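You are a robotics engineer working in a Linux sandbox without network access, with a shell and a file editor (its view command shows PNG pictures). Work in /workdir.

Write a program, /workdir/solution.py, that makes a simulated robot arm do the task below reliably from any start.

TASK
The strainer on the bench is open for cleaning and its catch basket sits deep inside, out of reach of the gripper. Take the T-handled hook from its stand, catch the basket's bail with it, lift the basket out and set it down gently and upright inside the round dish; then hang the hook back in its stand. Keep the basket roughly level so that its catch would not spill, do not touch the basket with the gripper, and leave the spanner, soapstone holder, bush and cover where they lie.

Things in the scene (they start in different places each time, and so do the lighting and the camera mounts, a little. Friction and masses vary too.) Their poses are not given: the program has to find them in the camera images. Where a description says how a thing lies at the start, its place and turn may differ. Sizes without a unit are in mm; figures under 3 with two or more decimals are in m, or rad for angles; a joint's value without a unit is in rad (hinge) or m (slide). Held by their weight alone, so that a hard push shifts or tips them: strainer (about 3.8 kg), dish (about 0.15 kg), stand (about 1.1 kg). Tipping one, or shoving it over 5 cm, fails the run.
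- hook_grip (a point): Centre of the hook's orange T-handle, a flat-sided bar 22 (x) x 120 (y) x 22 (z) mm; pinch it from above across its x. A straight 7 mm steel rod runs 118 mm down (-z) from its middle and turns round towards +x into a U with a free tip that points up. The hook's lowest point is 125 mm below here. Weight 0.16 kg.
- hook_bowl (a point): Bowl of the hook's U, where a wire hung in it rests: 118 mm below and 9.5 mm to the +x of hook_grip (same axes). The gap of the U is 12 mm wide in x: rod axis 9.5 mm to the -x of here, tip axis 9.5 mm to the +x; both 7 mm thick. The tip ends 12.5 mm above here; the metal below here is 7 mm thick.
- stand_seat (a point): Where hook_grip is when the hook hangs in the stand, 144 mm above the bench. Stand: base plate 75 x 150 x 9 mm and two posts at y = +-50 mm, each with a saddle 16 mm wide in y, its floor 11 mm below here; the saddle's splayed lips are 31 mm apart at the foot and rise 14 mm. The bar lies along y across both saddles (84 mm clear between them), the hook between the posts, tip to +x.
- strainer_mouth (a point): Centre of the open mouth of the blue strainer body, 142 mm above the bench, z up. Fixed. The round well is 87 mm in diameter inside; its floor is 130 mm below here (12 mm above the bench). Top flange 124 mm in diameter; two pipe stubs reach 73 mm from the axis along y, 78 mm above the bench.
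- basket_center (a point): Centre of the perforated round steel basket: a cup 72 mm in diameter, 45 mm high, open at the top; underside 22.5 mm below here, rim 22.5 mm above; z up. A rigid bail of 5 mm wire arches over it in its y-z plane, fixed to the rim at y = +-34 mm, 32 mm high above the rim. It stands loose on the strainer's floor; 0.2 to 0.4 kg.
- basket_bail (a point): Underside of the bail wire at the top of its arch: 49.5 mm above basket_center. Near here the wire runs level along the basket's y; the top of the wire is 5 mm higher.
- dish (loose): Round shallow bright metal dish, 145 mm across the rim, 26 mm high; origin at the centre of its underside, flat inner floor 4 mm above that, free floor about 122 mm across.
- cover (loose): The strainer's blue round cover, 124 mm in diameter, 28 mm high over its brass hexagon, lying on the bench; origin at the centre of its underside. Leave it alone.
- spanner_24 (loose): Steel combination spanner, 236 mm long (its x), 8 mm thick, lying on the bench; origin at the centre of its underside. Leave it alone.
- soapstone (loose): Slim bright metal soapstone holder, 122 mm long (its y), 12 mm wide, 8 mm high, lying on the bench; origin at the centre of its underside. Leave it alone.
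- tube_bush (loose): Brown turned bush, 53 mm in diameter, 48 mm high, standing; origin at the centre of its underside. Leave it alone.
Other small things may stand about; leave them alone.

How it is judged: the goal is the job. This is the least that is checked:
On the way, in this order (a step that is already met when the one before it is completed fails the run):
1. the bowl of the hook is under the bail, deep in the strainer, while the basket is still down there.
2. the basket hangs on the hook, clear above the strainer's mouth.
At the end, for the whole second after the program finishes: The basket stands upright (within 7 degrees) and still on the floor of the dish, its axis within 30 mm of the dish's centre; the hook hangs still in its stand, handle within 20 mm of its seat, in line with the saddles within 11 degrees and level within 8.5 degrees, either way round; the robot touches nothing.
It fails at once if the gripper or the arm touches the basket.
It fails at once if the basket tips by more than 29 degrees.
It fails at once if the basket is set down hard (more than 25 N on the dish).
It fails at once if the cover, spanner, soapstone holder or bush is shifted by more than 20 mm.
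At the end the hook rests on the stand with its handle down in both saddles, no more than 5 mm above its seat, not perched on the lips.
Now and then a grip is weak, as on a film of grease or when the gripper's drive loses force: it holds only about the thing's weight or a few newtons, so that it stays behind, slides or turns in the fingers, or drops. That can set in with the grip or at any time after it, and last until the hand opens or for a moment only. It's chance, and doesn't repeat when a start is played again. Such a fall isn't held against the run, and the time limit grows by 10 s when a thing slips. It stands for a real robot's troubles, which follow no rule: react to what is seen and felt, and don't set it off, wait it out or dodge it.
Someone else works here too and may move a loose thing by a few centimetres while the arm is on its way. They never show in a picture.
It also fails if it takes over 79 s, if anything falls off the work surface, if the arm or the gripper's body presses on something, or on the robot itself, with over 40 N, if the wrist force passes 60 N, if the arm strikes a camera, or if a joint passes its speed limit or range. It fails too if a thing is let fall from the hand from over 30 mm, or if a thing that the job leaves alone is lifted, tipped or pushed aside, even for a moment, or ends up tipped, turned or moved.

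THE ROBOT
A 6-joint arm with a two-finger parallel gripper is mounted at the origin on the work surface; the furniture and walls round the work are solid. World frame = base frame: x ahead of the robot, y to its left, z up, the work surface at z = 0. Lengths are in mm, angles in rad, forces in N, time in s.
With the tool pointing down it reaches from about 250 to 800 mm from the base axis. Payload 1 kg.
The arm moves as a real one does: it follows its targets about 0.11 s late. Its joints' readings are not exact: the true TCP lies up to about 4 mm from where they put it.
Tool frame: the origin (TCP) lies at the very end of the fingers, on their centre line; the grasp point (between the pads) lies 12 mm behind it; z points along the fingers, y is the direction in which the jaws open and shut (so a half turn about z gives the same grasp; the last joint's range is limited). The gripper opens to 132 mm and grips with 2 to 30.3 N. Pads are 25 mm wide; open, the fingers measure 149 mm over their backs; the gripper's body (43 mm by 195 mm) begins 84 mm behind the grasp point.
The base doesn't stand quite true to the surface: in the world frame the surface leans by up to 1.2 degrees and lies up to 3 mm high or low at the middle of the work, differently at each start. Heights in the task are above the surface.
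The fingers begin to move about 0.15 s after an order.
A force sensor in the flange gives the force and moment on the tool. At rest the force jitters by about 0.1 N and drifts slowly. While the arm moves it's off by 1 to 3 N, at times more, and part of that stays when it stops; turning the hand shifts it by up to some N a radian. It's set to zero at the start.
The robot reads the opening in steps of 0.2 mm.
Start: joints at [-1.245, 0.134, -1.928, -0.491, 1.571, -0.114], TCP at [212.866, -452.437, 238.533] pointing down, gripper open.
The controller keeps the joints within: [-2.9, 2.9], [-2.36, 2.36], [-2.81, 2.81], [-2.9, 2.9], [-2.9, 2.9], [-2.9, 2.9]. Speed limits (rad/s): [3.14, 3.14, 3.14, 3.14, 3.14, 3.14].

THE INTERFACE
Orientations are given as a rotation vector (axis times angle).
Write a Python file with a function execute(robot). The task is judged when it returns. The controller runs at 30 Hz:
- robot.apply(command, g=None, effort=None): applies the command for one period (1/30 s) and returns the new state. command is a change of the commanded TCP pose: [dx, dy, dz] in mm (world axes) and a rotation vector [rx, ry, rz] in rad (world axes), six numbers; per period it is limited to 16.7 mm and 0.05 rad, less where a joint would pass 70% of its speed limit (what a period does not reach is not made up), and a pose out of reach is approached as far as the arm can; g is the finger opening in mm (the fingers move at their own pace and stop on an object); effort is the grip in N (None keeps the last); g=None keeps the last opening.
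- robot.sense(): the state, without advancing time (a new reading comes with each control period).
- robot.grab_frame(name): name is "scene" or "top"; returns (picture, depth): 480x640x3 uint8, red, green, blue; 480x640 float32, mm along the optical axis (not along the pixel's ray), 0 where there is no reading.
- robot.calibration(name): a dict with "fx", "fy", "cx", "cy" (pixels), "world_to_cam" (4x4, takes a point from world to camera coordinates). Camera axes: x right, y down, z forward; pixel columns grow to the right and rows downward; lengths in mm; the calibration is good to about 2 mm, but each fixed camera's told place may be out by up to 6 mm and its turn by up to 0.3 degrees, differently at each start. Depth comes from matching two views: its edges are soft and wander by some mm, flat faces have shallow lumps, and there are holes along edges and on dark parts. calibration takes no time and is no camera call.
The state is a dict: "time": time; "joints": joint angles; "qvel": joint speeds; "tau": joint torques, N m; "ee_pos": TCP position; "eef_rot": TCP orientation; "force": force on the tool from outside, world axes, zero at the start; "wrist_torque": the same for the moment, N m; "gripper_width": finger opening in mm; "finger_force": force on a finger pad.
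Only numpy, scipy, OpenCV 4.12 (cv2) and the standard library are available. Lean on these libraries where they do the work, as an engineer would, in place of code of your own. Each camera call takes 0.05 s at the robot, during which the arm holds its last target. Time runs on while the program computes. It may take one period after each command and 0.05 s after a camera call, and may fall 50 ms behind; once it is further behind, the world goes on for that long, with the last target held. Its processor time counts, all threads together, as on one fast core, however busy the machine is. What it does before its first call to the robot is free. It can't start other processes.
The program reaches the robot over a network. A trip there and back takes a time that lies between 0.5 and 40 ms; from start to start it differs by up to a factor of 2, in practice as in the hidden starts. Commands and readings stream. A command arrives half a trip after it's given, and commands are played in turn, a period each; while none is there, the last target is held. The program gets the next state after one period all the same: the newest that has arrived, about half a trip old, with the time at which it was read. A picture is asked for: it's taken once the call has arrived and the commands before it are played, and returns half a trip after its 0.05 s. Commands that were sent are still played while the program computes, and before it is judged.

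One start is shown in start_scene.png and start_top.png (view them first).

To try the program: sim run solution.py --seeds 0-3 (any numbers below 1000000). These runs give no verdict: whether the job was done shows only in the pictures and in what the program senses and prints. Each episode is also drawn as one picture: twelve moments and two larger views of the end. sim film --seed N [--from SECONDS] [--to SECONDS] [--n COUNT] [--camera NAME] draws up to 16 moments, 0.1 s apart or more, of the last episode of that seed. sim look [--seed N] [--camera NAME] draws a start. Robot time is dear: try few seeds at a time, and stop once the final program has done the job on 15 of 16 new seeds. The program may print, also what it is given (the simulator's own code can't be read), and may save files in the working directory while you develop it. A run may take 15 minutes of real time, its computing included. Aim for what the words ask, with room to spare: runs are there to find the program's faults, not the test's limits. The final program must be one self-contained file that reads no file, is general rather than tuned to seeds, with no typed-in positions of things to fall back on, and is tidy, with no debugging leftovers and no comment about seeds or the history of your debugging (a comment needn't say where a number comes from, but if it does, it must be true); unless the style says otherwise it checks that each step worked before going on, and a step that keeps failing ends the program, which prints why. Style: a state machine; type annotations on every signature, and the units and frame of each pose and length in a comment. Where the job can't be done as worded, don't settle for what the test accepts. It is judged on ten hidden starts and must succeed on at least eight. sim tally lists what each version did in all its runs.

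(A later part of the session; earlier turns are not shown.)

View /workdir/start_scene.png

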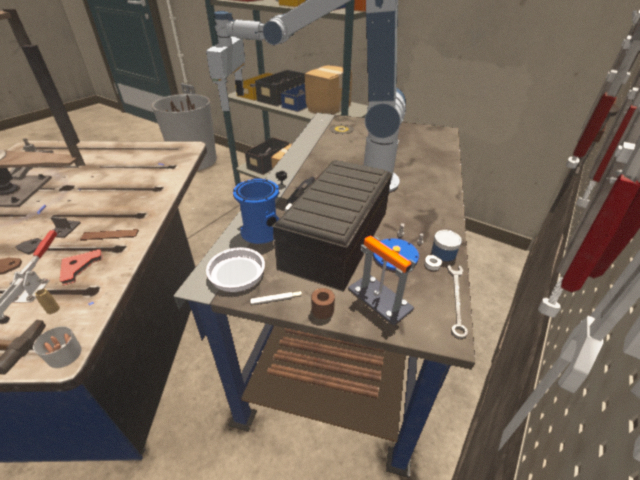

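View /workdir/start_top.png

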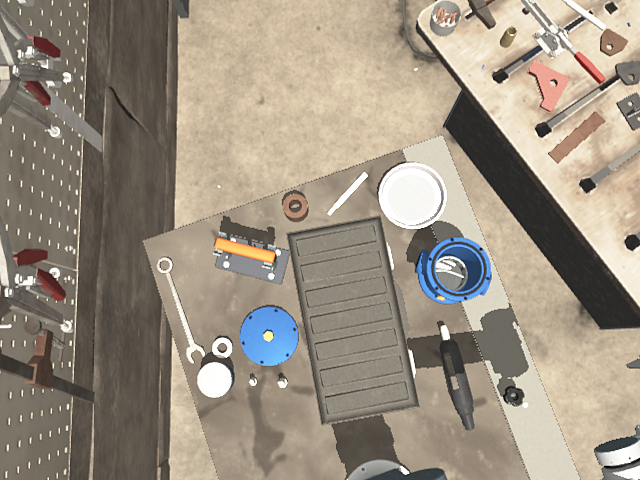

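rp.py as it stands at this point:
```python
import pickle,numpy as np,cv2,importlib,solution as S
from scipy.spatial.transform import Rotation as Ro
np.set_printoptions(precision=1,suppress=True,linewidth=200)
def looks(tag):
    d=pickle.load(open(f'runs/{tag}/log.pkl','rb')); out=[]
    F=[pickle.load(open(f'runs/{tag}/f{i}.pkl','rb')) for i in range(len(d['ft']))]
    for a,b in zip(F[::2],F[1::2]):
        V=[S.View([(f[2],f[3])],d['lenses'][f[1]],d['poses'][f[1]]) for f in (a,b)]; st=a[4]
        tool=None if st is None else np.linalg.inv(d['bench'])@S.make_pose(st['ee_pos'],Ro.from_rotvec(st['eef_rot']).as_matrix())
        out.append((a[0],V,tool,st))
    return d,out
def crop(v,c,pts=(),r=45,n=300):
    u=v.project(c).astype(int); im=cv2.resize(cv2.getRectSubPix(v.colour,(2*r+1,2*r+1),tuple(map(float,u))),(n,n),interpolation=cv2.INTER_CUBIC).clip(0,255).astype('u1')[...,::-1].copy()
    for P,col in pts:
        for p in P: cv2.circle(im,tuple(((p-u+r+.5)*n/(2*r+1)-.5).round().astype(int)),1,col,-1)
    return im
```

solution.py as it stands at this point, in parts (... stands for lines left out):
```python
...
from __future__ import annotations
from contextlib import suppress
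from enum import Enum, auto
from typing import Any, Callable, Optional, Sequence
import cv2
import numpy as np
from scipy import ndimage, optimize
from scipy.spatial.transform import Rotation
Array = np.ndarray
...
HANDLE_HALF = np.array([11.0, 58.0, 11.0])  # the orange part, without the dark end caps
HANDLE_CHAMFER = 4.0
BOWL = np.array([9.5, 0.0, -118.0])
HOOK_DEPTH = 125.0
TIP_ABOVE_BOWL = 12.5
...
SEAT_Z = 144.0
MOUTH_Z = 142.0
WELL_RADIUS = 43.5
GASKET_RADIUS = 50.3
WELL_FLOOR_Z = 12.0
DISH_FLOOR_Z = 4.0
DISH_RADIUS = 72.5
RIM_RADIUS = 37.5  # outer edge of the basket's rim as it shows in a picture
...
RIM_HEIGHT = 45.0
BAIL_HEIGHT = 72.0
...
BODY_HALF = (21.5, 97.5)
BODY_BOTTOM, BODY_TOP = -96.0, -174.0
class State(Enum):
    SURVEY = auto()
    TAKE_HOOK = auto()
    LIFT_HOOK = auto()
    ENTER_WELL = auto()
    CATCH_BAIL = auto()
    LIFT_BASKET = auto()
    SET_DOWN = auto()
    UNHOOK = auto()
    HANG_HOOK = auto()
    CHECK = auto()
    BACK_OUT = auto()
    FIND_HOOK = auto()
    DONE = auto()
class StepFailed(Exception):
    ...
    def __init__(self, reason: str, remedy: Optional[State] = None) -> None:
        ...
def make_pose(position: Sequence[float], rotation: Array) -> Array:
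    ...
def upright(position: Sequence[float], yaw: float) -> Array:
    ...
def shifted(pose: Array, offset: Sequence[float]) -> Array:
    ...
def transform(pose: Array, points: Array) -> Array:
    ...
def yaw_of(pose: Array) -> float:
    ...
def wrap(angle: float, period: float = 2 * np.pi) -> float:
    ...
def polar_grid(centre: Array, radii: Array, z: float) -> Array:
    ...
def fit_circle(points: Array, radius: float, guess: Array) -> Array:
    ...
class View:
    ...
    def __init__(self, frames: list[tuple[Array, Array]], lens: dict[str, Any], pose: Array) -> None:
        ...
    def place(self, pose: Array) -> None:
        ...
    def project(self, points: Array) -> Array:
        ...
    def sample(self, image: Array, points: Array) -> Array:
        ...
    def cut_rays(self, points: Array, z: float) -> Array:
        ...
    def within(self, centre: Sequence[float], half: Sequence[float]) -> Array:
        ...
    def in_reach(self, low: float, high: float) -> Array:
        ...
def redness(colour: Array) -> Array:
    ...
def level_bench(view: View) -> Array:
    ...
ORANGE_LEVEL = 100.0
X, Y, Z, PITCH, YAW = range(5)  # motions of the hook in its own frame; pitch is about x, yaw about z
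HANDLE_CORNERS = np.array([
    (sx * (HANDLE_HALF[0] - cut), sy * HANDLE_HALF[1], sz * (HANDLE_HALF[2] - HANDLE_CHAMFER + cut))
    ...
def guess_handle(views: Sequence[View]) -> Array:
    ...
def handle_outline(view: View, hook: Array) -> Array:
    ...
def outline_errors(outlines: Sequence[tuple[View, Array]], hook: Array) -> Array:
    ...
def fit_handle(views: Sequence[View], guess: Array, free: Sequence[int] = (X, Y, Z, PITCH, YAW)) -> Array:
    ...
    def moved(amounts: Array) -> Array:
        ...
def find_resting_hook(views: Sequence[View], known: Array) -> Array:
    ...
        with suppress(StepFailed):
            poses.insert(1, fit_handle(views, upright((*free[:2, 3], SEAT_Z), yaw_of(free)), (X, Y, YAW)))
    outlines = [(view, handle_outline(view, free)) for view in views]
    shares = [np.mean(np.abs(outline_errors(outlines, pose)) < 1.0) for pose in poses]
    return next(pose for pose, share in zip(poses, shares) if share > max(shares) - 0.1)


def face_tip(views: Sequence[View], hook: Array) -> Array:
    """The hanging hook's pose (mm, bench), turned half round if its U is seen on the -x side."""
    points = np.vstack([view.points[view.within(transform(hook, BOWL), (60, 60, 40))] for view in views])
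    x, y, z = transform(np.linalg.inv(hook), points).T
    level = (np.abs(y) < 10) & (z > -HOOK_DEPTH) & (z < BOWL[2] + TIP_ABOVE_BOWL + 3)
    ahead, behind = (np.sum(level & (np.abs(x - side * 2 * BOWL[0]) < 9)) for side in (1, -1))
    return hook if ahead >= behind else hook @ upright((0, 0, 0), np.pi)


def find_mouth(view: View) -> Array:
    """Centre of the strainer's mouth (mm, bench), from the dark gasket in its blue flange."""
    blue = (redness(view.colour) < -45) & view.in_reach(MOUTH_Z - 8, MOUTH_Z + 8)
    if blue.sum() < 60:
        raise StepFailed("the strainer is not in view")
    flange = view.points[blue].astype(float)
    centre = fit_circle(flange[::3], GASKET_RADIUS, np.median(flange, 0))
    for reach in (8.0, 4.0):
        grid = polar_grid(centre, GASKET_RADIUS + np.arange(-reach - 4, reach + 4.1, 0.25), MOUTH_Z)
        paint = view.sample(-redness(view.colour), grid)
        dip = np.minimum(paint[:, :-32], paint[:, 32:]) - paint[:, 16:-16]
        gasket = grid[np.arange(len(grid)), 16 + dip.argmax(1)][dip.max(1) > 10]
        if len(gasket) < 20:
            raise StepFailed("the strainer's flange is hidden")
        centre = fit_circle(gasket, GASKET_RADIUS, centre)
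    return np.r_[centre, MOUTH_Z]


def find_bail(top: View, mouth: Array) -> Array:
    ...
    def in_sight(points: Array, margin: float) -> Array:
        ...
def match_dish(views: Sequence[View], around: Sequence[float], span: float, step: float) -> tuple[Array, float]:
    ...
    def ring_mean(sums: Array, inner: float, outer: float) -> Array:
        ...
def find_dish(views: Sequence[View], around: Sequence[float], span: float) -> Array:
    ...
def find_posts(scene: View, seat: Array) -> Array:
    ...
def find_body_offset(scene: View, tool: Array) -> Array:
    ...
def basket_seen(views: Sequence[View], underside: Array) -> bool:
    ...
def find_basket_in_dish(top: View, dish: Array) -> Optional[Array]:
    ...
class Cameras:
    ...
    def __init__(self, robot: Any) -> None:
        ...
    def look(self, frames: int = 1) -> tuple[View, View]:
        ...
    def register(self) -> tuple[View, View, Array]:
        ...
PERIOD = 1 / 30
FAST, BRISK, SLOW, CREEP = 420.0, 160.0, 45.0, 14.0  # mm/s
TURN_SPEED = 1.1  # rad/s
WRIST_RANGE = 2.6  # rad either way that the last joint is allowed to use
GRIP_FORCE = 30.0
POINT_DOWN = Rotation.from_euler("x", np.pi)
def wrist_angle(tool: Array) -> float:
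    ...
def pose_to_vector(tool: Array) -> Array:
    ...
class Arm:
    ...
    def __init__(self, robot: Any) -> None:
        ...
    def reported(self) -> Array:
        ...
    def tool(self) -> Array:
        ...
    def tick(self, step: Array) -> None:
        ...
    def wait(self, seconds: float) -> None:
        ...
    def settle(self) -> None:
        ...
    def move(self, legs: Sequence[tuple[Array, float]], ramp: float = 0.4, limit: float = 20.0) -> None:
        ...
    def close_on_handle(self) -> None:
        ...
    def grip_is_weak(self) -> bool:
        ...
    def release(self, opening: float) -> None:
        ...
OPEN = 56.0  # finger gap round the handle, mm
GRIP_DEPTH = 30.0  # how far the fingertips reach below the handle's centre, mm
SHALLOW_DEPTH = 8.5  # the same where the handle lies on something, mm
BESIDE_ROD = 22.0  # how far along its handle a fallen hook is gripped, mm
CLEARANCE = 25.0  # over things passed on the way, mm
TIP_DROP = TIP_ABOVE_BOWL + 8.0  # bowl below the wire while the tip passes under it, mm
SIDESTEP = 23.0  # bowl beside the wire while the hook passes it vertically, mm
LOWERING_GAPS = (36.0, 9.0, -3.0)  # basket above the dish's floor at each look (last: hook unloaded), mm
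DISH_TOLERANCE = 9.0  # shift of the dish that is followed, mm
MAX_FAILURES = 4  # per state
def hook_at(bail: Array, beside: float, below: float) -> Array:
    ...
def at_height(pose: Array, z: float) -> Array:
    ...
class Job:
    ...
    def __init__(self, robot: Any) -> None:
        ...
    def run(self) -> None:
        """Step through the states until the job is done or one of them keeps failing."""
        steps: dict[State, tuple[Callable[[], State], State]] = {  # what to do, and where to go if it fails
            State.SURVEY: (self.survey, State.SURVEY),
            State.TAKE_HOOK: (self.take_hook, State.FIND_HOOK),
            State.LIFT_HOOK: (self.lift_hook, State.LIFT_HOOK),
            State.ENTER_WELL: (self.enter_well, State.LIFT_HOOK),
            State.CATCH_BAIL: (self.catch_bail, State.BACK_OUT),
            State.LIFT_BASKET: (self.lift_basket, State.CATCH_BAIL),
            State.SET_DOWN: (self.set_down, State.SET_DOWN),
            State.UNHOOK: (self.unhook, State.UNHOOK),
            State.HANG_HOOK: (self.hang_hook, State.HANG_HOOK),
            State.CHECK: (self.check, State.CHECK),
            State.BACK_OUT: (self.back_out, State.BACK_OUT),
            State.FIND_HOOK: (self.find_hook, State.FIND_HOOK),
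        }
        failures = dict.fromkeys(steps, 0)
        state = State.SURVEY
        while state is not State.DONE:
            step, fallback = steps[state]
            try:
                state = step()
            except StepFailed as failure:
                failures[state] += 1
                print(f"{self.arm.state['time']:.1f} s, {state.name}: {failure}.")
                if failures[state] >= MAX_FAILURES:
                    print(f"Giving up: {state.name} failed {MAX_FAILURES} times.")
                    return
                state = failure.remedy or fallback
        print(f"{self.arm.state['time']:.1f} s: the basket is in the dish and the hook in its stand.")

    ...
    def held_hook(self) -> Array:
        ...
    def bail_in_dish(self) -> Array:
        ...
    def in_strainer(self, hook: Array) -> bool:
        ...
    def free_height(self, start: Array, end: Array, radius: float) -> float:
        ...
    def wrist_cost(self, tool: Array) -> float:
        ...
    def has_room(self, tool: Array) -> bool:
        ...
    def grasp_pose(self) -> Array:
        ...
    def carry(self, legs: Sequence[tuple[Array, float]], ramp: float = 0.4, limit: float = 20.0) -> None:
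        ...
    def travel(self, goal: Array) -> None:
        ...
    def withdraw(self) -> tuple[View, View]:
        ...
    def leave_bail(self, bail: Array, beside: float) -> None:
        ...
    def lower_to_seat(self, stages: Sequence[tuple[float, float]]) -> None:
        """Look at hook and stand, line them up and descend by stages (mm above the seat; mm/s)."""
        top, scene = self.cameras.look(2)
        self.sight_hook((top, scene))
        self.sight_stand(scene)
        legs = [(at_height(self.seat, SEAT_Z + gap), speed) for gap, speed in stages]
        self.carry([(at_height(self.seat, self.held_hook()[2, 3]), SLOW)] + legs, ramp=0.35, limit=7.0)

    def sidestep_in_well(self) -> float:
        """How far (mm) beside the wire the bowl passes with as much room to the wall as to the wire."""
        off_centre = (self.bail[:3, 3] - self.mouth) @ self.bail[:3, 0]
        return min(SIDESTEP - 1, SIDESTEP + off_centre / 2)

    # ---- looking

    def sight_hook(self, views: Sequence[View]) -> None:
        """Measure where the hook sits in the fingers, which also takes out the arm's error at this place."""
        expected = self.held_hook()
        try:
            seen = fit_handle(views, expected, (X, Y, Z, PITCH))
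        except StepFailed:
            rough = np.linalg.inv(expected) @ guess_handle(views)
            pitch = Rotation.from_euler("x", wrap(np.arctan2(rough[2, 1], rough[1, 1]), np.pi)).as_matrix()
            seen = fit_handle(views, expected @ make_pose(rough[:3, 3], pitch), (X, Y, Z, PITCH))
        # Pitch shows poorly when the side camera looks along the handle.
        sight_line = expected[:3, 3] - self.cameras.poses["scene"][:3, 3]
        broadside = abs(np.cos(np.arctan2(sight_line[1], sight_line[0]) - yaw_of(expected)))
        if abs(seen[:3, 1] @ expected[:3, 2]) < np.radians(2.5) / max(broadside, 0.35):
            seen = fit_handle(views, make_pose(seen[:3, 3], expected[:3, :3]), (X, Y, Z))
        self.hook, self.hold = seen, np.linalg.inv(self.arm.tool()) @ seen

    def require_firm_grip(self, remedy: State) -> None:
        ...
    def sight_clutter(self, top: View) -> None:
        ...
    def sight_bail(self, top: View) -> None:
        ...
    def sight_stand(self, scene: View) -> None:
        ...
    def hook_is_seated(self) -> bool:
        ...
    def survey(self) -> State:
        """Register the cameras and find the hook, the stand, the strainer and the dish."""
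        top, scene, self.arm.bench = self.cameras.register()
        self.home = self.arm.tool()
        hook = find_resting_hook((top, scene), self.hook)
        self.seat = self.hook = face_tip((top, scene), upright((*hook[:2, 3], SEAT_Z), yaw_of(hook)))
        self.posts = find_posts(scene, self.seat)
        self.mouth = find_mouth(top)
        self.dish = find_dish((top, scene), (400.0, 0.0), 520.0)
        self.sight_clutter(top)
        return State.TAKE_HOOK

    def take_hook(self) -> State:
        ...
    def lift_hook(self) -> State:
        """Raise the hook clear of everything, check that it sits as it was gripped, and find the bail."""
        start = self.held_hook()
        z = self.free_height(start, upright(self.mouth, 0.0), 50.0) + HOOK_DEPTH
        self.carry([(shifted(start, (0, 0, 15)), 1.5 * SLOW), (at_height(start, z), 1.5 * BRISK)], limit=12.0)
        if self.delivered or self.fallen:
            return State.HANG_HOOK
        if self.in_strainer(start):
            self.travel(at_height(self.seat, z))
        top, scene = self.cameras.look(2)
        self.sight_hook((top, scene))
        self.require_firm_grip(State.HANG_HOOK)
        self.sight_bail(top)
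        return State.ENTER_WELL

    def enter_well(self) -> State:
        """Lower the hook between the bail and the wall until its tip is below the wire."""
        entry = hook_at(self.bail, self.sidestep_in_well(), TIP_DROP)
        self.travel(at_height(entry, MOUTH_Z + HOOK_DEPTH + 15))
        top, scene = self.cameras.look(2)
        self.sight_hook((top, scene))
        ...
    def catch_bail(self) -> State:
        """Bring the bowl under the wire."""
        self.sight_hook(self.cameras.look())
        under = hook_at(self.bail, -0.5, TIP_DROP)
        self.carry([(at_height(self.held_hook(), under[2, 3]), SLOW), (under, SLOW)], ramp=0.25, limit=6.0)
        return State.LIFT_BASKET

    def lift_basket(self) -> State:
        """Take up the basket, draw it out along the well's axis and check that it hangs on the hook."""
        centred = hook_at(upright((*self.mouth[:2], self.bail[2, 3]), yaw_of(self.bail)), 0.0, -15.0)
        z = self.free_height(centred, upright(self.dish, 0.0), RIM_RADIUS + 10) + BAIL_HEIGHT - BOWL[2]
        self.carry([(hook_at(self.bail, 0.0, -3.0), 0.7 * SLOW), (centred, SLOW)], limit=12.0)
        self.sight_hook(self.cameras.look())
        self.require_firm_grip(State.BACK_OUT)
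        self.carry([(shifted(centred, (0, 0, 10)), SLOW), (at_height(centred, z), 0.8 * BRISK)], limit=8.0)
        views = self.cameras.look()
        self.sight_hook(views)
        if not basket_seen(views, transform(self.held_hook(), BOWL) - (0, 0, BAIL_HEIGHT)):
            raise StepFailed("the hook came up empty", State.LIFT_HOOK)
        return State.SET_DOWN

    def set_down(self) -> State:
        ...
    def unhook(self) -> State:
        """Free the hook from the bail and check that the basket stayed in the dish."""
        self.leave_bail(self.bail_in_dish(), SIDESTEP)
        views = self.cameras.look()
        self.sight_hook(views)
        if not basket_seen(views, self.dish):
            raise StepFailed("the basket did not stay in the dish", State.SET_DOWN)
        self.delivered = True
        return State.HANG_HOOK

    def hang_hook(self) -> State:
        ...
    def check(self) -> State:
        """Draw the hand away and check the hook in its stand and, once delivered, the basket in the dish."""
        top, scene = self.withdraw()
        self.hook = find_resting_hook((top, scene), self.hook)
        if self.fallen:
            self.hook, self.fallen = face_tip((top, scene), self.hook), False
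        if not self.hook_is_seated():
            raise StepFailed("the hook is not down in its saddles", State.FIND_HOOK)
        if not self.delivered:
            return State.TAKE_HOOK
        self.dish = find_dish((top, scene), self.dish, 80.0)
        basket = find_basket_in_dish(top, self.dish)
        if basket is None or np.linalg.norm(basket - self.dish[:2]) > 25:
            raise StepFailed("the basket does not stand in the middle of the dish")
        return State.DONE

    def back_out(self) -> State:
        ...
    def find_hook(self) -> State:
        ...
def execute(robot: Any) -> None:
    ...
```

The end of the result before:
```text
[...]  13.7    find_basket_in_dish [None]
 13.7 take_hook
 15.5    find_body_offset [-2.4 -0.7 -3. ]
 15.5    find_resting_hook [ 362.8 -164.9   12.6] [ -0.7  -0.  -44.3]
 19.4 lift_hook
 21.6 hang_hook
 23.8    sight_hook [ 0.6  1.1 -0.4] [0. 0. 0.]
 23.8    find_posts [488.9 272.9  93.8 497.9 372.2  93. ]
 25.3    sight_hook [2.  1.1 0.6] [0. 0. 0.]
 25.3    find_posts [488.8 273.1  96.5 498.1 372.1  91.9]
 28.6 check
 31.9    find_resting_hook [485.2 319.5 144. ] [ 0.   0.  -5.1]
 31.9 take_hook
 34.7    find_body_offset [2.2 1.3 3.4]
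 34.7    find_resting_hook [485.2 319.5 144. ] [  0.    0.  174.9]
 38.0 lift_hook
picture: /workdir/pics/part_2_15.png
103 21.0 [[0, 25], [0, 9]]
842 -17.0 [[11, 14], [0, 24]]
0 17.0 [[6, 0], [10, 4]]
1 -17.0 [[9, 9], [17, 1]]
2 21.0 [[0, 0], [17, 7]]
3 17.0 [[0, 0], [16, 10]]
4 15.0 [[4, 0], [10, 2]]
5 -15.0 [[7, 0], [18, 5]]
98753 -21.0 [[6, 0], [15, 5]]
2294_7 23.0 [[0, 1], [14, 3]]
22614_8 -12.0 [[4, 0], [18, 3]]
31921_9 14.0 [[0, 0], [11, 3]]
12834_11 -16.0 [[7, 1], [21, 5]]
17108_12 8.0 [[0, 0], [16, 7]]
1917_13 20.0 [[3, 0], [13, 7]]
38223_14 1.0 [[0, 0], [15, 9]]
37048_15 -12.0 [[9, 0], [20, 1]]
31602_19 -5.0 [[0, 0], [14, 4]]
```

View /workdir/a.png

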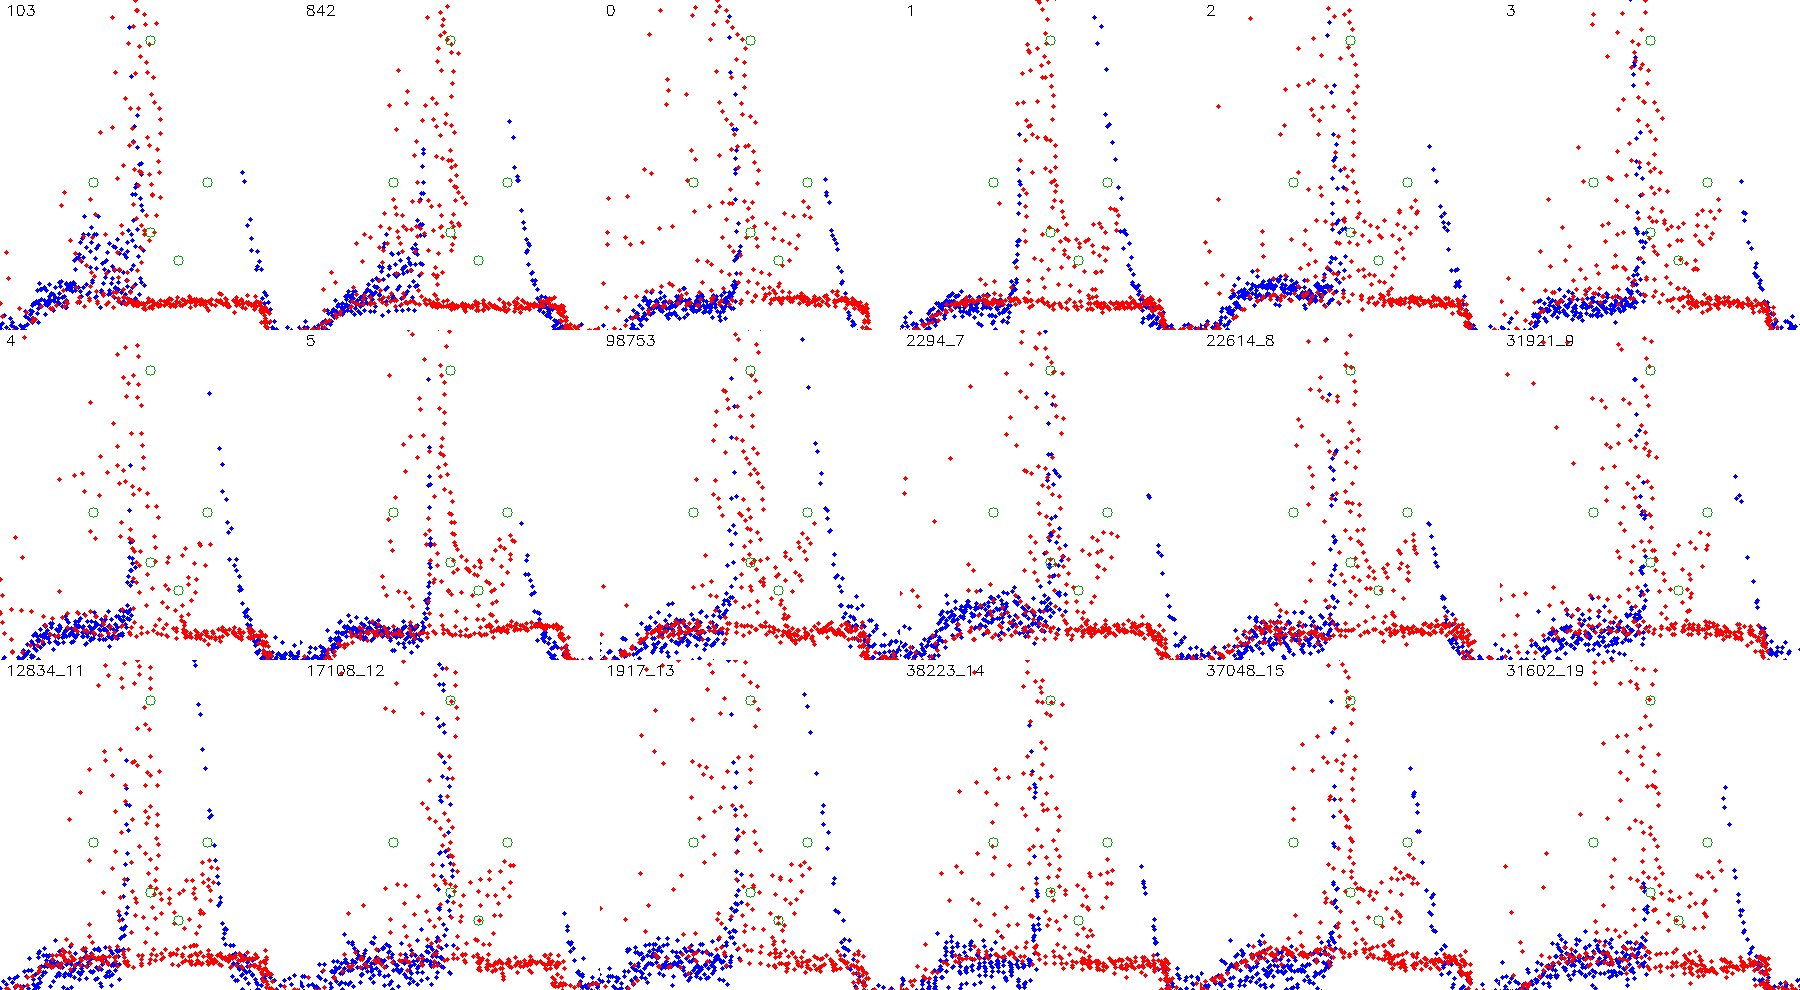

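```bash
cd /workdir; python3 - <<'E'
s=open('solution.py').read()
def rep(a,b):
    global s
    assert s.count(a)==1,(s.count(a),a); s=s.replace(a,b)
def between(a,b,new):
    global s
    i=s.index(a); j=s.index(b,i); s=s[:i]+new+s[j:]
between("def face_tip(","def find_mouth(",'''def face_tip(scene: View, hook: Array) -> Array:
    """The hanging hook's pose (mm, bench), turned half round if its tip is on the -x side.

    Soft depth edges smear away from the camera only, so points on its side of the rod are the U itself.
    """
    to_hook = np.linalg.inv(hook)
    x, y, z = transform(to_hook, scene.points[scene.within(transform(hook, BOWL), (60, 60, 40))]).T
    level = (np.abs(y) < 10) & (z > -HOOK_DEPTH) & (z < BOWL[2] + TIP_ABOVE_BOWL + 3)
    camera_side = np.sign(transform(to_hook, scene.pose[:3, 3])[0])
    tip_is_near = np.sum(level & (np.abs(x - camera_side * 2 * BOWL[0]) < 9)) >= 4
    return hook if tip_is_near == (camera_side > 0) else hook @ upright((0, 0, 0), np.pi)


''')
s=s.replace("face_tip((top, scene), ","face_tip(scene, ")
rep('''        self.hook, self.hold = seen, np.linalg.inv(self.arm.tool()) @ seen
''','''        if abs((seen[:3, 3] - expected[:3, 3]) @ expected[:3, 0]) > 10:
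            raise StepFailed("the handle is not seen between the fingers")
        self.hook, self.hold = seen, np.linalg.inv(self.arm.tool()) @ seen

    def track_hook(self, views: Sequence[View]) -> None:
        """Like sight_hook, but keep the last measurement where the handle does not show well enough."""
        with suppress(StepFailed):
            self.sight_hook(views)

    def basket_on_hook(self, views: Sequence[View]) -> bool:
        """Whether the basket is seen hanging under the hook's bowl."""
        return basket_seen(views, transform(self.held_hook(), BOWL) - (0, 0, BAIL_HEIGHT))
''')
s=s.replace("self.sight_hook(self.cameras.look())","self.track_hook(self.cameras.look())")
rep('''        self.sight_hook(views)
        if not basket_seen(views, transform(self.held_hook(), BOWL) - (0, 0, BAIL_HEIGHT)):''','''        self.track_hook(views)
        if not self.basket_on_hook(views):''')
rep('''            self.sight_hook((top, scene))
            dish =''','''            self.track_hook((top, scene))
            dish =''')
rep('''        self.sight_hook(views)
        if not basket_seen(views, self.dish):
            raise StepFailed("the basket did not stay in the dish", State.SET_DOWN)''','''        self.track_hook(views)
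        if self.basket_on_hook(views) and not basket_seen(views, self.dish):
            raise StepFailed("the basket came up again with the hook", State.SET_DOWN)''')
open('solution.py','w').write(s)
E
cat > t11.py <<'E'
from rp import *
import glob
for f in sorted(glob.glob('runs/*/ev.txt')):
    tag=f.split('/')[1]; ev=open(f).read().splitlines()
    i=[k for k,l in enumerate(ev) if l.endswith('enter_well') and 'sight_hook' in (ev+[''])[k+1]]
    if not i: continue
    t=float(ev[i[0]+1].split()[0]); d,Ls=looks(tag); V=min(Ls,key=lambda l:abs(l[0]-t))[1]
    h=S.find_resting_hook(Ls[0][1],np.eye(4))
    print(tag,S.find_mouth(V[0])-S.find_mouth(Ls[0][1][0]), np.degrees(S.yaw_of(S.face_tip(Ls[0][1][1],h))).round())
E
python3 t11.py; awk 'length>120{print FILENAME":"NR": "length}' solution.py; python3 -m pyflakes solution.py; cat solution.py
```

```text
12834_11 [-0.  -0.1  0. ] -16.0
17108_12 [-0.1 -0.   0. ] 8.0
1917_18 [ 0.1 -0.2  0. ] 20.0
22614_8 [-0.   0.1  0. ] -12.0
2294_7 [0.2 0.2 0. ] 23.0
23942 [-0. -0.  0.] -17.0
25964 [-0.1 -0.2  0. ] 17.0
26579 [ 0.  -0.3  0. ] -15.0
26747 [ 0.1 -0.2  0. ] 15.0
31086 [ 0.  -0.1  0. ] 17.0
31602_19 [-0.  -0.3  0. ] -5.0
35203 [0.1 0.1 0. ] 21.0
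37048_15 [-0. -0.  0.] -12.0
38223_14 [-0.  -0.3  0. ] 1.0
98753 [0. 0. 0.] -21.0
solution.py:751: 121
solution.py:925: 121
"""Lift a strainer's basket out with a T-handled hook, set it in a dish and hang the hook back.

Lengths are in mm, angles in rad, forces in N and times in s. A pose is a 4x4 matrix. Frames:
  world  the robot's base frame, in which the arm reports and is commanded;
  bench  z = 0 on the bench top, z along its normal, x and y close to the world's; both cameras
         are registered to it and every motion is planned in it;
  tool   origin at the TCP, z along the fingers, y along the jaws' travel;
  hook   origin at the centre of the handle, y along the handle, rod along -z, tip towards +x.
"""
from __future__ import annotations

from contextlib import suppress
from enum import Enum, auto
from typing import Any, Callable, Optional, Sequence

import cv2
import numpy as np
from scipy import ndimage, optimize
from scipy.spatial.transform import Rotation

Array = np.ndarray

# Hook, mm in the hook frame.
HANDLE_HALF = np.array([11.0, 58.0, 11.0])  # the orange part, without the dark end caps
HANDLE_CHAMFER = 4.0
BOWL = np.array([9.5, 0.0, -118.0])
HOOK_DEPTH = 125.0
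TIP_ABOVE_BOWL = 12.5

# Heights above the bench and radii, mm.
SEAT_Z = 144.0
MOUTH_Z = 142.0
WELL_RADIUS = 43.5
GASKET_RADIUS = 50.3
WELL_FLOOR_Z = 12.0
DISH_FLOOR_Z = 4.0
DISH_RADIUS = 72.5
RIM_RADIUS = 37.5  # outer edge of the basket's rim as it shows in a picture

# Basket, mm above its own underside.
RIM_HEIGHT = 45.0
BAIL_HEIGHT = 72.0

# Gripper body, mm in the tool frame: half sizes in x and y, and the z of its lower and upper faces.
BODY_HALF = (21.5, 97.5)
BODY_BOTTOM, BODY_TOP = -96.0, -174.0


class State(Enum):
    SURVEY = auto()
    TAKE_HOOK = auto()
    LIFT_HOOK = auto()
    ENTER_WELL = auto()
    CATCH_BAIL = auto()
    LIFT_BASKET = auto()
    SET_DOWN = auto()
    UNHOOK = auto()
    HANG_HOOK = auto()
    CHECK = auto()
    BACK_OUT = auto()
    FIND_HOOK = auto()
    DONE = auto()


class StepFailed(Exception):
    """A step did not have the effect it was meant to have; it may name the state that mends that."""

    def __init__(self, reason: str, remedy: Optional[State] = None) -> None:
        super().__init__(reason)
        self.remedy = remedy


# ---------------------------------------------------------------- geometry

def make_pose(position: Sequence[float], rotation: Array) -> Array:
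    """Pose from a position (mm) and a 3x3 rotation, in the frame of both."""
    pose = np.eye(4)
    pose[:3, :3], pose[:3, 3] = rotation, position
    return pose


def upright(position: Sequence[float], yaw: float) -> Array:
    """Pose at a position (mm), turned by yaw (rad) about the z of the same frame."""
    return make_pose(position, Rotation.from_euler("z", yaw).as_matrix())


def shifted(pose: Array, offset: Sequence[float]) -> Array:
    """The pose moved by an offset (mm) along the axes of the frame it is given in."""
    return make_pose(pose[:3, 3] + offset, pose[:3, :3])


def transform(pose: Array, points: Array) -> Array:
    """Points (..., 3; mm) taken from the pose's own frame to the frame it is given in."""
    return points @ pose[:3, :3].T + pose[:3, 3]


def yaw_of(pose: Array) -> float:
    """Heading (rad) of the pose's x axis."""
    return float(np.arctan2(pose[1, 0], pose[0, 0]))


def wrap(angle: float, period: float = 2 * np.pi) -> float:
    """The angle (rad) brought to within half a period of zero."""
    return (angle + period / 2) % period - period / 2


def polar_grid(centre: Array, radii: Array, z: float) -> Array:
    """Points (72 rays, radii, 3; mm, bench) around a centre (mm, bench) at height z (mm)."""
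    angle = np.linspace(0, 2 * np.pi, 72, endpoint=False)[:, None]
    x, y = centre[0] + radii * np.cos(angle), centre[1] + radii * np.sin(angle)
    return np.stack([x, y, np.full_like(x, z)], -1)


def fit_circle(points: Array, radius: float, guess: Array) -> Array:
    """Centre (xy, mm) of a circle of known radius (mm) through points (mm), in their frame."""
    fit = optimize.least_squares(lambda c: np.linalg.norm(points[:, :2] - c, axis=1) - radius,
                                 guess[:2], loss="cauchy")
    return fit.x


# ---------------------------------------------------------------- cameras

class View:
    """A picture and its depth, with the camera's pose (mm) in the bench frame."""

    def __init__(self, frames: list[tuple[Array, Array]], lens: dict[str, Any], pose: Array) -> None:
        self.colour = sum(picture.astype(np.float32) for picture, _ in frames) / len(frames)
        readings = sum((depth > 0).astype(np.float32) for _, depth in frames)
        self.depth = sum(depth for _, depth in frames) / np.maximum(readings, 1)
        self.valid = readings > len(frames) / 2
        self.holes = 1 - readings / len(frames)
        self.lens = lens
        self.place(pose)

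    def place(self, pose: Array) -> None:
        """Set the camera's pose (mm, bench) and with it every pixel's point (mm, bench)."""
        self.pose, self.to_camera = pose, np.linalg.inv(pose)
        fx, fy, cx, cy = (self.lens[key] for key in ("fx", "fy", "cx", "cy"))
        intrinsic = np.array([[fx, 0, cx], [0, fy, cy], [0, 0, 1]])
        self.projection = intrinsic @ self.to_camera[:3]
        rows, cols = np.indices(self.depth.shape, dtype=np.float32)
        scaled = cv2.merge([cols * self.depth, rows * self.depth, self.depth])
        self.points = cv2.transform(scaled, np.c_[pose[:3, :3] @ np.linalg.inv(intrinsic), pose[:3, 3]])

    def project(self, points: Array) -> Array:
        """Pixels (column, row) of points (..., 3; mm, bench)."""
        scaled = points @ self.projection[:, :3].T + self.projection[:, 3]
        return scaled[..., :2] / scaled[..., 2:]

    def sample(self, image: Array, points: Array) -> Array:
        """Values of an image at the pixels of a grid of points (n, m, 3; mm, bench)."""
        return cv2.remap(image, self.project(points).astype(np.float32), None, cv2.INTER_LINEAR)

    def cut_rays(self, points: Array, z: float) -> Array:
        """Where the lines of sight to points (mm, bench) cross height z (mm)."""
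        eye = self.pose[:3, 3]
        return eye + (points - eye) * (z - eye[2]) / (points[..., 2:] - eye[2])

    def within(self, centre: Sequence[float], half: Sequence[float]) -> Array:
        """Mask of the pixels whose points lie in a box (centre and half sizes; mm, bench)."""
        low, high = np.subtract(centre, half), np.add(centre, half)
        return (cv2.inRange(self.points, tuple(map(float, low)), tuple(map(float, high))) > 0) & self.valid

    def in_reach(self, low: float, high: float) -> Array:
        """Mask of the pixels in front of the robot, within its reach, between two heights (mm)."""
        radius = np.hypot(self.points[..., 0], self.points[..., 1])
        ahead = self.within((400, 0, (low + high) / 2), (400, 800, (high - low) / 2))
        return ahead & (radius > 220) & (radius < 820)


def redness(colour: Array) -> Array:
    """Red minus blue: high on the handle, negative on blue paint; raised where glare turns orange to yellow."""
    red, green, blue = np.moveaxis(colour, -1, 0)
    return red - blue + np.clip((green - 230) / 20, 0, 1) * (green - blue)


def level_bench(view: View) -> Array:
    """Pose (mm) that takes the view's points to a frame in which the bench top is z = 0."""
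    points = view.points[view.in_reach(-30, 30)][::3].astype(float)
    if len(points) < 1000:
        raise StepFailed("the bench top is not in view")
    design, z = np.c_[points[:, :2], np.ones(len(points))], points[:, 2]
    triples = np.random.default_rng(0).integers(len(points), size=(200, 3))
    trials = (np.linalg.pinv(design[triples]) @ z[triples, None])[..., 0]
    plane = trials[np.argmax(np.sum(np.abs(trials @ design[::10].T - z[::10]) < 2.5, axis=1))]
    for _ in range(4):
        keep = np.abs(design @ plane - z) < 4.0
        plane = np.linalg.lstsq(design[keep], z[keep], rcond=None)[0]
    turn = Rotation.from_rotvec([-plane[1], plane[0], 0.0]).as_matrix()
    return make_pose(turn @ [0.0, 0.0, -plane[2]], turn)


# ---------------------------------------------------------------- finding things

ORANGE_LEVEL = 100.0
X, Y, Z, PITCH, YAW = range(5)  # motions of the hook in its own frame; pitch is about x, yaw about z
HANDLE_CORNERS = np.array([
    (sx * (HANDLE_HALF[0] - cut), sy * HANDLE_HALF[1], sz * (HANDLE_HALF[2] - HANDLE_CHAMFER + cut))
    for sx in (-1, 1) for sy in (-1, 1) for sz in (-1, 1) for cut in (0.0, HANDLE_CHAMFER)])


def guess_handle(views: Sequence[View]) -> Array:
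    """Rough hook pose (mm, bench; tip either way) from the largest orange thing in reach."""
    points = np.empty((0, 3))
    for view in views:
        mask = (redness(view.colour) > ORANGE_LEVEL + 15) & view.in_reach(0, 420)
        labels, count = ndimage.label(mask)
        if count:
            blob = view.points[labels == 1 + np.argmax(np.bincount(labels[mask])[1:])]
            points = max(points, blob, key=len)
    if len(points) < 100:
        raise StepFailed("the hook's handle is not in view")
    points = points[np.linalg.norm(points - np.median(points, 0), axis=1) < 75].astype(float)
    centre = points.mean(0)
    along = np.linalg.svd(points - centre, full_matrices=False)[2][0]
    across = np.cross(along, [0.0, 0.0, 1.0])
    across /= np.linalg.norm(across)
    return make_pose(centre - [0, 0, 6], np.c_[across, along, np.cross(across, along)])


def handle_outline(view: View, hook: Array) -> Array:
    """Pixels (column, row) on the outline of the orange patches near a hook pose (mm, bench)."""
    zoom = 3
    corners = view.project(transform(hook, HANDLE_CORNERS * (3.0, 1.4, 3.0)))
    left, top = np.clip(corners.min(0), 0, view.depth.shape[::-1]).astype(int)
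    right, bottom = np.clip(corners.max(0), 0, view.depth.shape[::-1]).astype(int)
    if right - left < 4 or bottom - top < 4:
        return np.empty((0, 2))
    window = np.s_[top:bottom, left:right]
    red = redness(view.colour[window])
    local = np.abs(transform(np.linalg.inv(hook), view.points[window]))
    near = np.all(local < HANDLE_HALF + 25, axis=-1) & view.valid[window] & (red > ORANGE_LEVEL)
    near = cv2.morphologyEx(near.astype(np.uint8), cv2.MORPH_OPEN, np.ones((3, 3)))
    box = np.ones((5, 5))
    inner = cv2.dilate(red, box)
    halfway = (inner + np.minimum(cv2.erode(red, box), 0.5 * ORANGE_LEVEL)) / 2
    level = np.where(red > 1.5 * ORANGE_LEVEL, np.maximum(red - halfway, 1), red - halfway)
    level[(inner < ORANGE_LEVEL + 15) | (cv2.dilate(near, np.ones((11, 11))) == 0)] = -ORANGE_LEVEL
    mask = cv2.resize(level, None, fx=zoom, fy=zoom) > 0
    contours = cv2.findContours(mask.astype(np.uint8), cv2.RETR_EXTERNAL, cv2.CHAIN_APPROX_NONE)[0]
    outline = [contour[::zoom, 0] for contour in contours if len(contour) > 20 * zoom]
    return (np.vstack(outline) + 0.5) / zoom - 0.5 + (left, top) if outline else np.empty((0, 2))


def outline_errors(outlines: Sequence[tuple[View, Array]], hook: Array) -> Array:
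    """Signed distances (pixels) of outlines from the handle's silhouette at a hook pose (mm, bench)."""
    corners = transform(hook, HANDLE_CORNERS)
    errors = []
    for view, outline in outlines:
        pixels = view.project(corners)
        hull = pixels[cv2.convexHull(pixels.astype(np.float32), returnPoints=False)[:, 0]]
        normals = (np.roll(hull, -1, axis=0) - hull)[:, ::-1] * (1, -1)
        normals /= np.linalg.norm(normals, axis=1, keepdims=True) + 1e-9
        errors.append(np.max(outline @ normals.T - np.sum(hull * normals, axis=1), axis=1))
    return np.concatenate(errors)


def fit_handle(views: Sequence[View], guess: Array, free: Sequence[int] = (X, Y, Z, PITCH, YAW)) -> Array:
    """Hook pose (mm, bench) whose handle fits the orange outlines; only the free motions leave the guess."""
    outlines = [(view, handle_outline(view, guess)) for view in views]
    if sum(len(outline) for _, outline in outlines) < 60:
        raise StepFailed("the hook's handle is not where it was expected")
    if sum(len(outline) >= 20 for _, outline in outlines) < 2:  # one outline alone does not tell the height
        free = [motion for motion in free if motion not in (Z, PITCH)]

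    def moved(amounts: Array) -> Array:
        """The guess after the free motions (mm, hook frame; turns as measured at the handle's ends)."""
        change = np.zeros(5)
        change[list(free)] = amounts
        turn = cv2.Rodrigues(np.array([change[PITCH], 0.0, change[YAW]]) / HANDLE_HALF[1])[0]
        return guess @ make_pose(change[:3], turn)

    amounts = np.zeros(len(free))
    for loss, scale in (("cauchy", 3.0), ("arctan", 0.9)):  # the second ignores edges where the handle is hidden
        amounts = optimize.least_squares(lambda a: np.r_[outline_errors(outlines, moved(a)), 0.05 * a], amounts,
                                         loss=loss, f_scale=scale, xtol=1e-3, ftol=1e-4, max_nfev=25).x
    if np.mean(np.abs(outline_errors(outlines, moved(amounts))) < 1.3) < 0.4:
        raise StepFailed("the orange patch does not fit the hook's handle")
    return moved(amounts)


def find_resting_hook(views: Sequence[View], known: Array) -> Array:
    """Pose (mm, bench) of the hook at rest, its tip to the same side as in the pose last known (mm, bench).

    A partly hidden handle fits several poses, so the known pose, and next a level one at the height
    of the seat, is preferred as long as it explains the outlines about as well as the best.
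    """
    guess = guess_handle(views)
    if guess[:3, 0] @ known[:3, 0] < 0:
        guess = guess @ upright((0, 0, 0), np.pi)
    free = fit_handle(views, fit_handle(views, guess))
    poses = [known, free]
    if abs(free[2, 3] - SEAT_Z) < 6:
        with suppress(StepFailed):
            poses.insert(1, fit_handle(views, upright((*free[:2, 3], SEAT_Z), yaw_of(free)), (X, Y, YAW)))
    outlines = [(view, handle_outline(view, free)) for view in views]
    shares = [np.mean(np.abs(outline_errors(outlines, pose)) < 1.0) for pose in poses]
    return next(pose for pose, share in zip(poses, shares) if share > max(shares) - 0.1)


def face_tip(scene: View, hook: Array) -> Array:
    """The hanging hook's pose (mm, bench), turned half round if its tip is on the -x side.

    Soft depth edges smear away from the camera only, so points on its side of the rod are the U itself.
    """
    to_hook = np.linalg.inv(hook)
    x, y, z = transform(to_hook, scene.points[scene.within(transform(hook, BOWL), (60, 60, 40))]).T
    level = (np.abs(y) < 10) & (z > -HOOK_DEPTH) & (z < BOWL[2] + TIP_ABOVE_BOWL + 3)
< truncated lines 326-748 >
...amp, limit)

    def travel(self, goal: Array) -> None:
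        """Take the empty hook over the clutter to a pose (mm, bench)."""
        start = self.held_hook()
        z = self.free_height(start, goal, 50.0) + HOOK_DEPTH
        legs = [(at_height(start, max(z, start[2, 3])), BRISK), (at_height(goal, z), FAST), (goal, BRISK)]
        self.carry(legs, ramp=0.5)

    def withdraw(self) -> tuple[View, View]:
        """Take the empty hand out of the cameras' way and look."""
        start = self.arm.tool()
        z = max(self.free_height(start, self.home, 80.0) + CLEARANCE, self.home[2, 3], start[2, 3])
        self.arm.move([(at_height(start, z), BRISK), (at_height(self.home, z), FAST)], ramp=0.5)
        return self.cameras.look(2)

    def leave_bail(self, bail: Array, beside: float) -> None:
        """Drop the tip below the wire of a bail (pose: mm, bench), step some mm aside and rise past it."""
        clear = hook_at(bail, beside, TIP_DROP)
        self.carry([(at_height(self.held_hook(), clear[2, 3]), SLOW), (clear, SLOW)], ramp=0.25, limit=8.0)
        self.carry([(shifted(clear, (0, 0, 40)), 1.5 * SLOW), (shifted(clear, (0, 0, 80)), BRISK)], ramp=0.25, limit=8.0)

    def lower_to_seat(self, stages: Sequence[tuple[float, float]]) -> None:
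        """Look at hook and stand, line them up and descend by stages (mm above the seat; mm/s)."""
        top, scene = self.cameras.look(2)
        self.sight_hook((top, scene))
        self.sight_stand(scene)
        legs = [(at_height(self.seat, SEAT_Z + gap), speed) for gap, speed in stages]
        self.carry([(at_height(self.seat, self.held_hook()[2, 3]), SLOW)] + legs, ramp=0.35, limit=7.0)

    def sidestep_in_well(self) -> float:
        """How far (mm) beside the wire the bowl passes with as much room to the wall as to the wire."""
        off_centre = (self.bail[:3, 3] - self.mouth) @ self.bail[:3, 0]
        return min(SIDESTEP - 1, SIDESTEP + off_centre / 2)

    # ---- looking

    def sight_hook(self, views: Sequence[View]) -> None:
        """Measure where the hook sits in the fingers, which also takes out the arm's error at this place."""
        expected = self.held_hook()
        try:
            seen = fit_handle(views, expected, (X, Y, Z, PITCH))
        except StepFailed:
            rough = np.linalg.inv(expected) @ guess_handle(views)
            pitch = Rotation.from_euler("x", wrap(np.arctan2(rough[2, 1], rough[1, 1]), np.pi)).as_matrix()
            seen = fit_handle(views, expected @ make_pose(rough[:3, 3], pitch), (X, Y, Z, PITCH))
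        # Pitch shows poorly when the side camera looks along the handle.
        sight_line = expected[:3, 3] - self.cameras.poses["scene"][:3, 3]
        broadside = abs(np.cos(np.arctan2(sight_line[1], sight_line[0]) - yaw_of(expected)))
        if abs(seen[:3, 1] @ expected[:3, 2]) < np.radians(2.5) / max(broadside, 0.35):
            seen = fit_handle(views, make_pose(seen[:3, 3], expected[:3, :3]), (X, Y, Z))
        if abs((seen[:3, 3] - expected[:3, 3]) @ expected[:3, 0]) > 10:
            raise StepFailed("the handle is not seen between the fingers")
        self.hook, self.hold = seen, np.linalg.inv(self.arm.tool()) @ seen

    def track_hook(self, views: Sequence[View]) -> None:
        """Like sight_hook, but keep the last measurement where the handle does not show well enough."""
        with suppress(StepFailed):
            self.sight_hook(views)

    def basket_on_hook(self, views: Sequence[View]) -> bool:
        """Whether the basket is seen hanging under the hook's bowl."""
        return basket_seen(views, transform(self.held_hook(), BOWL) - (0, 0, BAIL_HEIGHT))

    def require_firm_grip(self, remedy: State) -> None:
        """Fail if the grip has lost force, or the hook has slid or turned since it was gripped."""
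        change = np.linalg.inv(self.first_hold) @ self.hold
        if self.arm.grip_is_weak() or np.abs(change[1:3, 3]).max() > 9 or abs(change[2, 1]) > np.radians(4):
            raise StepFailed("the grip on the hook is not firm", remedy)

    def sight_clutter(self, top: View) -> None:
        """Note what stands on the bench, from a view taken with the hand withdrawn."""
        self.clutter = top.points[top.in_reach(80, self.home[2, 3] - 10)][::2].astype(float)

    def sight_bail(self, top: View) -> None:
        """Find the strainer and the bail, and choose the side from which the hook comes."""
        self.mouth = find_mouth(top)
        bail = find_bail(top, self.mouth)
        sides = (bail, bail @ upright((0, 0, 0), np.pi))
        self.bail = min(sides, key=lambda side: self.wrist_cost(side @ np.linalg.inv(self.hold)))

    def sight_stand(self, scene: View) -> None:
        """Move the seat along with the stand's posts if those are no longer where they were."""
        posts = find_posts(scene, self.seat)
        if np.linalg.norm((posts - self.posts)[:, :2], axis=1).max() > 6:
            now, then = (np.arctan2(*(pair[1] - pair[0])[1::-1]) for pair in (posts, self.posts))
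            motion = upright((0, 0, 0), wrap(now - then))
            motion[:2, 3] = (posts.mean(0) - transform(motion, self.posts.mean(0)))[:2]
            self.seat, self.posts = motion @ self.seat, posts

    def hook_is_seated(self) -> bool:
        """Whether the resting hook lies down in the saddles, in line with them."""
        error = np.linalg.inv(self.seat) @ self.hook
        return bool(abs(error[2, 3]) < 3 and np.linalg.norm(error[:2, 3]) < 12
                    and abs(error[1, 1]) > np.cos(np.radians(6)))

    # ---- states

    def survey(self) -> State:
        """Register the cameras and find the hook, the stand, the strainer and the dish."""
        top, scene, self.arm.bench = self.cameras.register()
        self.home = self.arm.tool()
        hook = find_resting_hook((top, scene), self.hook)
        self.seat = self.hook = face_tip(scene, upright((*hook[:2, 3], SEAT_Z), yaw_of(hook)))
        self.posts = find_posts(scene, self.seat)
        self.mouth = find_mouth(top)
        self.dish = find_dish((top, scene), (400.0, 0.0), 520.0)
        self.sight_clutter(top)
        return State.TAKE_HOOK

    def take_hook(self) -> State:
        """Hover over the handle, correct the arm against the cameras there, and grip."""
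        self.arm.opening = OPEN
        start, grasp = self.arm.tool(), self.grasp_pose()
        # Seen corner-on, the gripper's body shows the side camera three faces.
        sight_line = np.arctan2(*(grasp[:2, 3] - self.cameras.poses["scene"][:2, 3])[::-1])
        corner_on = yaw_of(grasp) + wrap(sight_line + np.pi / 4 - yaw_of(grasp), np.pi / 2)
        z = max(self.free_height(start, grasp, 80.0) + CLEARANCE, self.hook[2, 3] + 60)
        hover = make_pose((*grasp[:2, 3], z), (Rotation.from_euler("z", corner_on) * POINT_DOWN).as_matrix())
        self.arm.move([(at_height(start, max(z, start[2, 3])), BRISK), (hover, FAST)], ramp=0.5)
        top, scene = self.cameras.look(2)
        self.arm.bench = self.arm.bench @ upright(-find_body_offset(scene, self.arm.tool()), 0.0)
        seated = self.hook_is_seated()
        self.hook = find_resting_hook((top, scene), self.hook)
        if seated and not self.hook_is_seated():
            self.sight_stand(scene)
        grasp = self.grasp_pose()
        above = grasp @ upright((0, 0, -GRIP_DEPTH - 35), 0.0)
        self.arm.move([(at_height(above, max(above[2, 3], z - 40)), BRISK)])
        self.arm.move([(above, BRISK), (grasp, 2 * SLOW)], ramp=0.3, limit=7.0)
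        self.arm.close_on_handle()
        self.first_hold = self.hold = np.linalg.inv(self.arm.tool()) @ self.hook
        from_bail = np.linalg.inv(self.bail) @ self.hook
        behind_wire = from_bail[0, 3] < 0 and from_bail[0, 0] > 0 and self.hook[2, 3] < MOUTH_Z + 20
        return State.CATCH_BAIL if self.in_strainer(self.hook) and behind_wire else State.LIFT_HOOK

    def lift_hook(self) -> State:
        """Raise the hook clear of everything, check that it sits as it was gripped, and find the bail."""
        start = self.held_hook()
        z = self.free_height(start, upright(self.mouth, 0.0), 50.0) + HOOK_DEPTH
        self.carry([(shifted(start, (0, 0, 15)), 1.5 * SLOW), (at_height(start, z), 1.5 * BRISK)], limit=12.0)
        if self.delivered or self.fallen:
            return State.HANG_HOOK
        if self.in_strainer(start):
            self.travel(at_height(self.seat, z))
        top, scene = self.cameras.look(2)
        self.sight_hook((top, scene))
        self.require_firm_grip(State.HANG_HOOK)
        self.sight_bail(top)
        return State.ENTER_WELL

    def enter_well(self) -> State:
        """Lower the hook between the bail and the wall until its tip is below the wire."""
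        entry = hook_at(self.bail, self.sidestep_in_well(), TIP_DROP)
        self.travel(at_height(entry, MOUTH_Z + HOOK_DEPTH + 15))
        top, scene = self.cameras.look(2)
        self.sight_hook((top, scene))
        self.require_firm_grip(State.HANG_HOOK)
        if np.linalg.norm(find_mouth(top) - self.mouth) > 4:
            raise StepFailed("the strainer has moved")
        self.carry([(at_height(entry, MOUTH_Z + HOOK_DEPTH + 8), BRISK), (shifted(entry, (0, 0, 48)), 2.5 * SLOW),
                    (entry, SLOW)], ramp=0.3, limit=5.0)
        return State.CATCH_BAIL

    def catch_bail(self) -> State:
        """Bring the bowl under the wire."""
        self.track_hook(self.cameras.look())
        under = hook_at(self.bail, -0.5, TIP_DROP)
        self.carry([(at_height(self.held_hook(), under[2, 3]), SLOW), (under, SLOW)], ramp=0.25, limit=6.0)
        return State.LIFT_BASKET

    def lift_basket(self) -> State:
        """Take up the basket, draw it out along the well's axis and check that it hangs on the hook."""
        centred = hook_at(upright((*self.mouth[:2], self.bail[2, 3]), yaw_of(self.bail)), 0.0, -15.0)
        z = self.free_height(centred, upright(self.dish, 0.0), RIM_RADIUS + 10) + BAIL_HEIGHT - BOWL[2]
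        self.carry([(hook_at(self.bail, 0.0, -3.0), 0.7 * SLOW), (centred, SLOW)], limit=12.0)
        self.track_hook(self.cameras.look())
        self.require_firm_grip(State.BACK_OUT)
        self.carry([(shifted(centred, (0, 0, 10)), SLOW), (at_height(centred, z), 0.8 * BRISK)], limit=8.0)
        views = self.cameras.look()
        self.track_hook(views)
        if not self.basket_on_hook(views):
            raise StepFailed("the hook came up empty", State.LIFT_HOOK)
        return State.SET_DOWN

    def set_down(self) -> State:
        """Let the basket down in stages, looking at the dish each time and following it if it has moved."""
        start, hover = self.held_hook(), hook_at(self.bail_in_dish(), 0.0, -LOWERING_GAPS[0])
        clear = self.free_height(start, hover, RIM_RADIUS + 10) + BAIL_HEIGHT - BOWL[2]
        over_dish = np.linalg.norm(start[:2, 3] - hover[:2, 3]) < DISH_RADIUS
        over = at_height(hover, max(start[2, 3], hover[2, 3] if over_dish else clear))
        self.carry([(at_height(start, over[2, 3]), SLOW), (over, BRISK), (hover, BRISK)], ramp=0.8, limit=8.0)
        for gap in LOWERING_GAPS:
            if gap < LOWERING_GAPS[0]:
                self.carry([(hook_at(self.bail_in_dish(), 0.0, -gap), SLOW if gap > 0 else CREEP)], ramp=0.25, limit=9.0)
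            top, scene = self.cameras.look()
            self.track_hook((top, scene))
            dish = find_dish((top, scene), self.dish, 80.0)
            moved = np.linalg.norm(dish - self.dish) > DISH_TOLERANCE
            if moved or gap == LOWERING_GAPS[0]:
                self.dish = dish
            if moved:
                raise StepFailed("the dish has moved")
        return State.UNHOOK

    def unhook(self) -> State:
        """Free the hook from the bail and check that the basket stayed in the dish."""
        self.leave_bail(self.bail_in_dish(), SIDESTEP)
        views = self.cameras.look()
        self.track_hook(views)
        if self.basket_on_hook(views) and not basket_seen(views, self.dish):
            raise StepFailed("the basket came up again with the hook", State.SET_DOWN)
        self.delivered = True
        return State.HANG_HOOK

    def hang_hook(self) -> State:
        """Lower the handle into the saddles, looking at hook and stand on the way, and let go."""
        seats = (self.seat, self.seat @ upright((0, 0, 0), np.pi))
        self.seat = min(seats, key=lambda seat: self.wrist_cost(seat @ np.linalg.inv(self.hold)))
        self.posts = self.posts[np.argsort(self.posts @ self.seat[:3, 1])]
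        self.travel(at_height(self.seat, SEAT_Z + HOOK_DEPTH + 20))
        self.lower_to_seat([(28.0, BRISK)])
        self.lower_to_seat([(7.0, SLOW), (4.0 if self.fallen else 0.7, CREEP)])
        self.arm.release(OPEN)
        if self.fallen:
            self.arm.wait(1.5)  # the rod swings down by its own weight
        self.hook = self.seat
        return State.CHECK if self.delivered or self.fallen else State.TAKE_HOOK

    def check(self) -> State:
        """Draw the hand away and check the hook in its stand and, once delivered, the basket in the dish."""
        top, scene = self.withdraw()
        self.hook = find_resting_hook((top, scene), self.hook)
        if self.fallen:
            self.hook, self.fallen = face_tip(scene, self.hook), False
        if not self.hook_is_seated():
            raise StepFailed("the hook is not down in its saddles", State.FIND_HOOK)
        if not self.delivered:
            return State.TAKE_HOOK
        self.dish = find_dish((top, scene), self.dish, 80.0)
        basket = find_basket_in_dish(top, self.dish)
        if basket is None or np.linalg.norm(basket - self.dish[:2]) > 25:
            raise StepFailed("the basket does not stand in the middle of the dish")
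        return State.DONE

    def back_out(self) -> State:
        """Get the hook clear of the bail in the well, for a fresh attempt."""
        self.leave_bail(self.bail, self.sidestep_in_well())
        return State.LIFT_HOOK

    def find_hook(self) -> State:
        """After losing the hook, open the hand, draw it away and see where hook and basket have got to."""
        self.arm.release(OPEN)
        top, scene = self.withdraw()
        self.sight_clutter(top)
        self.hook = find_resting_hook((top, scene), self.hook)
        self.dish = find_dish((top, scene), self.dish, 80.0)
        self.delivered = self.delivered or find_basket_in_dish(top, self.dish) is not None
        in_stand = np.linalg.norm(self.hook[:3, 3] - self.seat[:3, 3]) < 35
        self.fallen = not in_stand and not self.in_strainer(self.hook)
        if self.fallen and self.delivered and np.linalg.norm(self.hook[:2, 3] - self.dish[:2]) < HOOK_DEPTH + 15:
            raise StepFailed("the hook has fallen against the basket and cannot be lifted without tipping it")
        return State.TAKE_HOOK


def execute(robot: Any) -> None:
    """Do the job."""
    cv2.setNumThreads(1)
    Job(robot).run()
```

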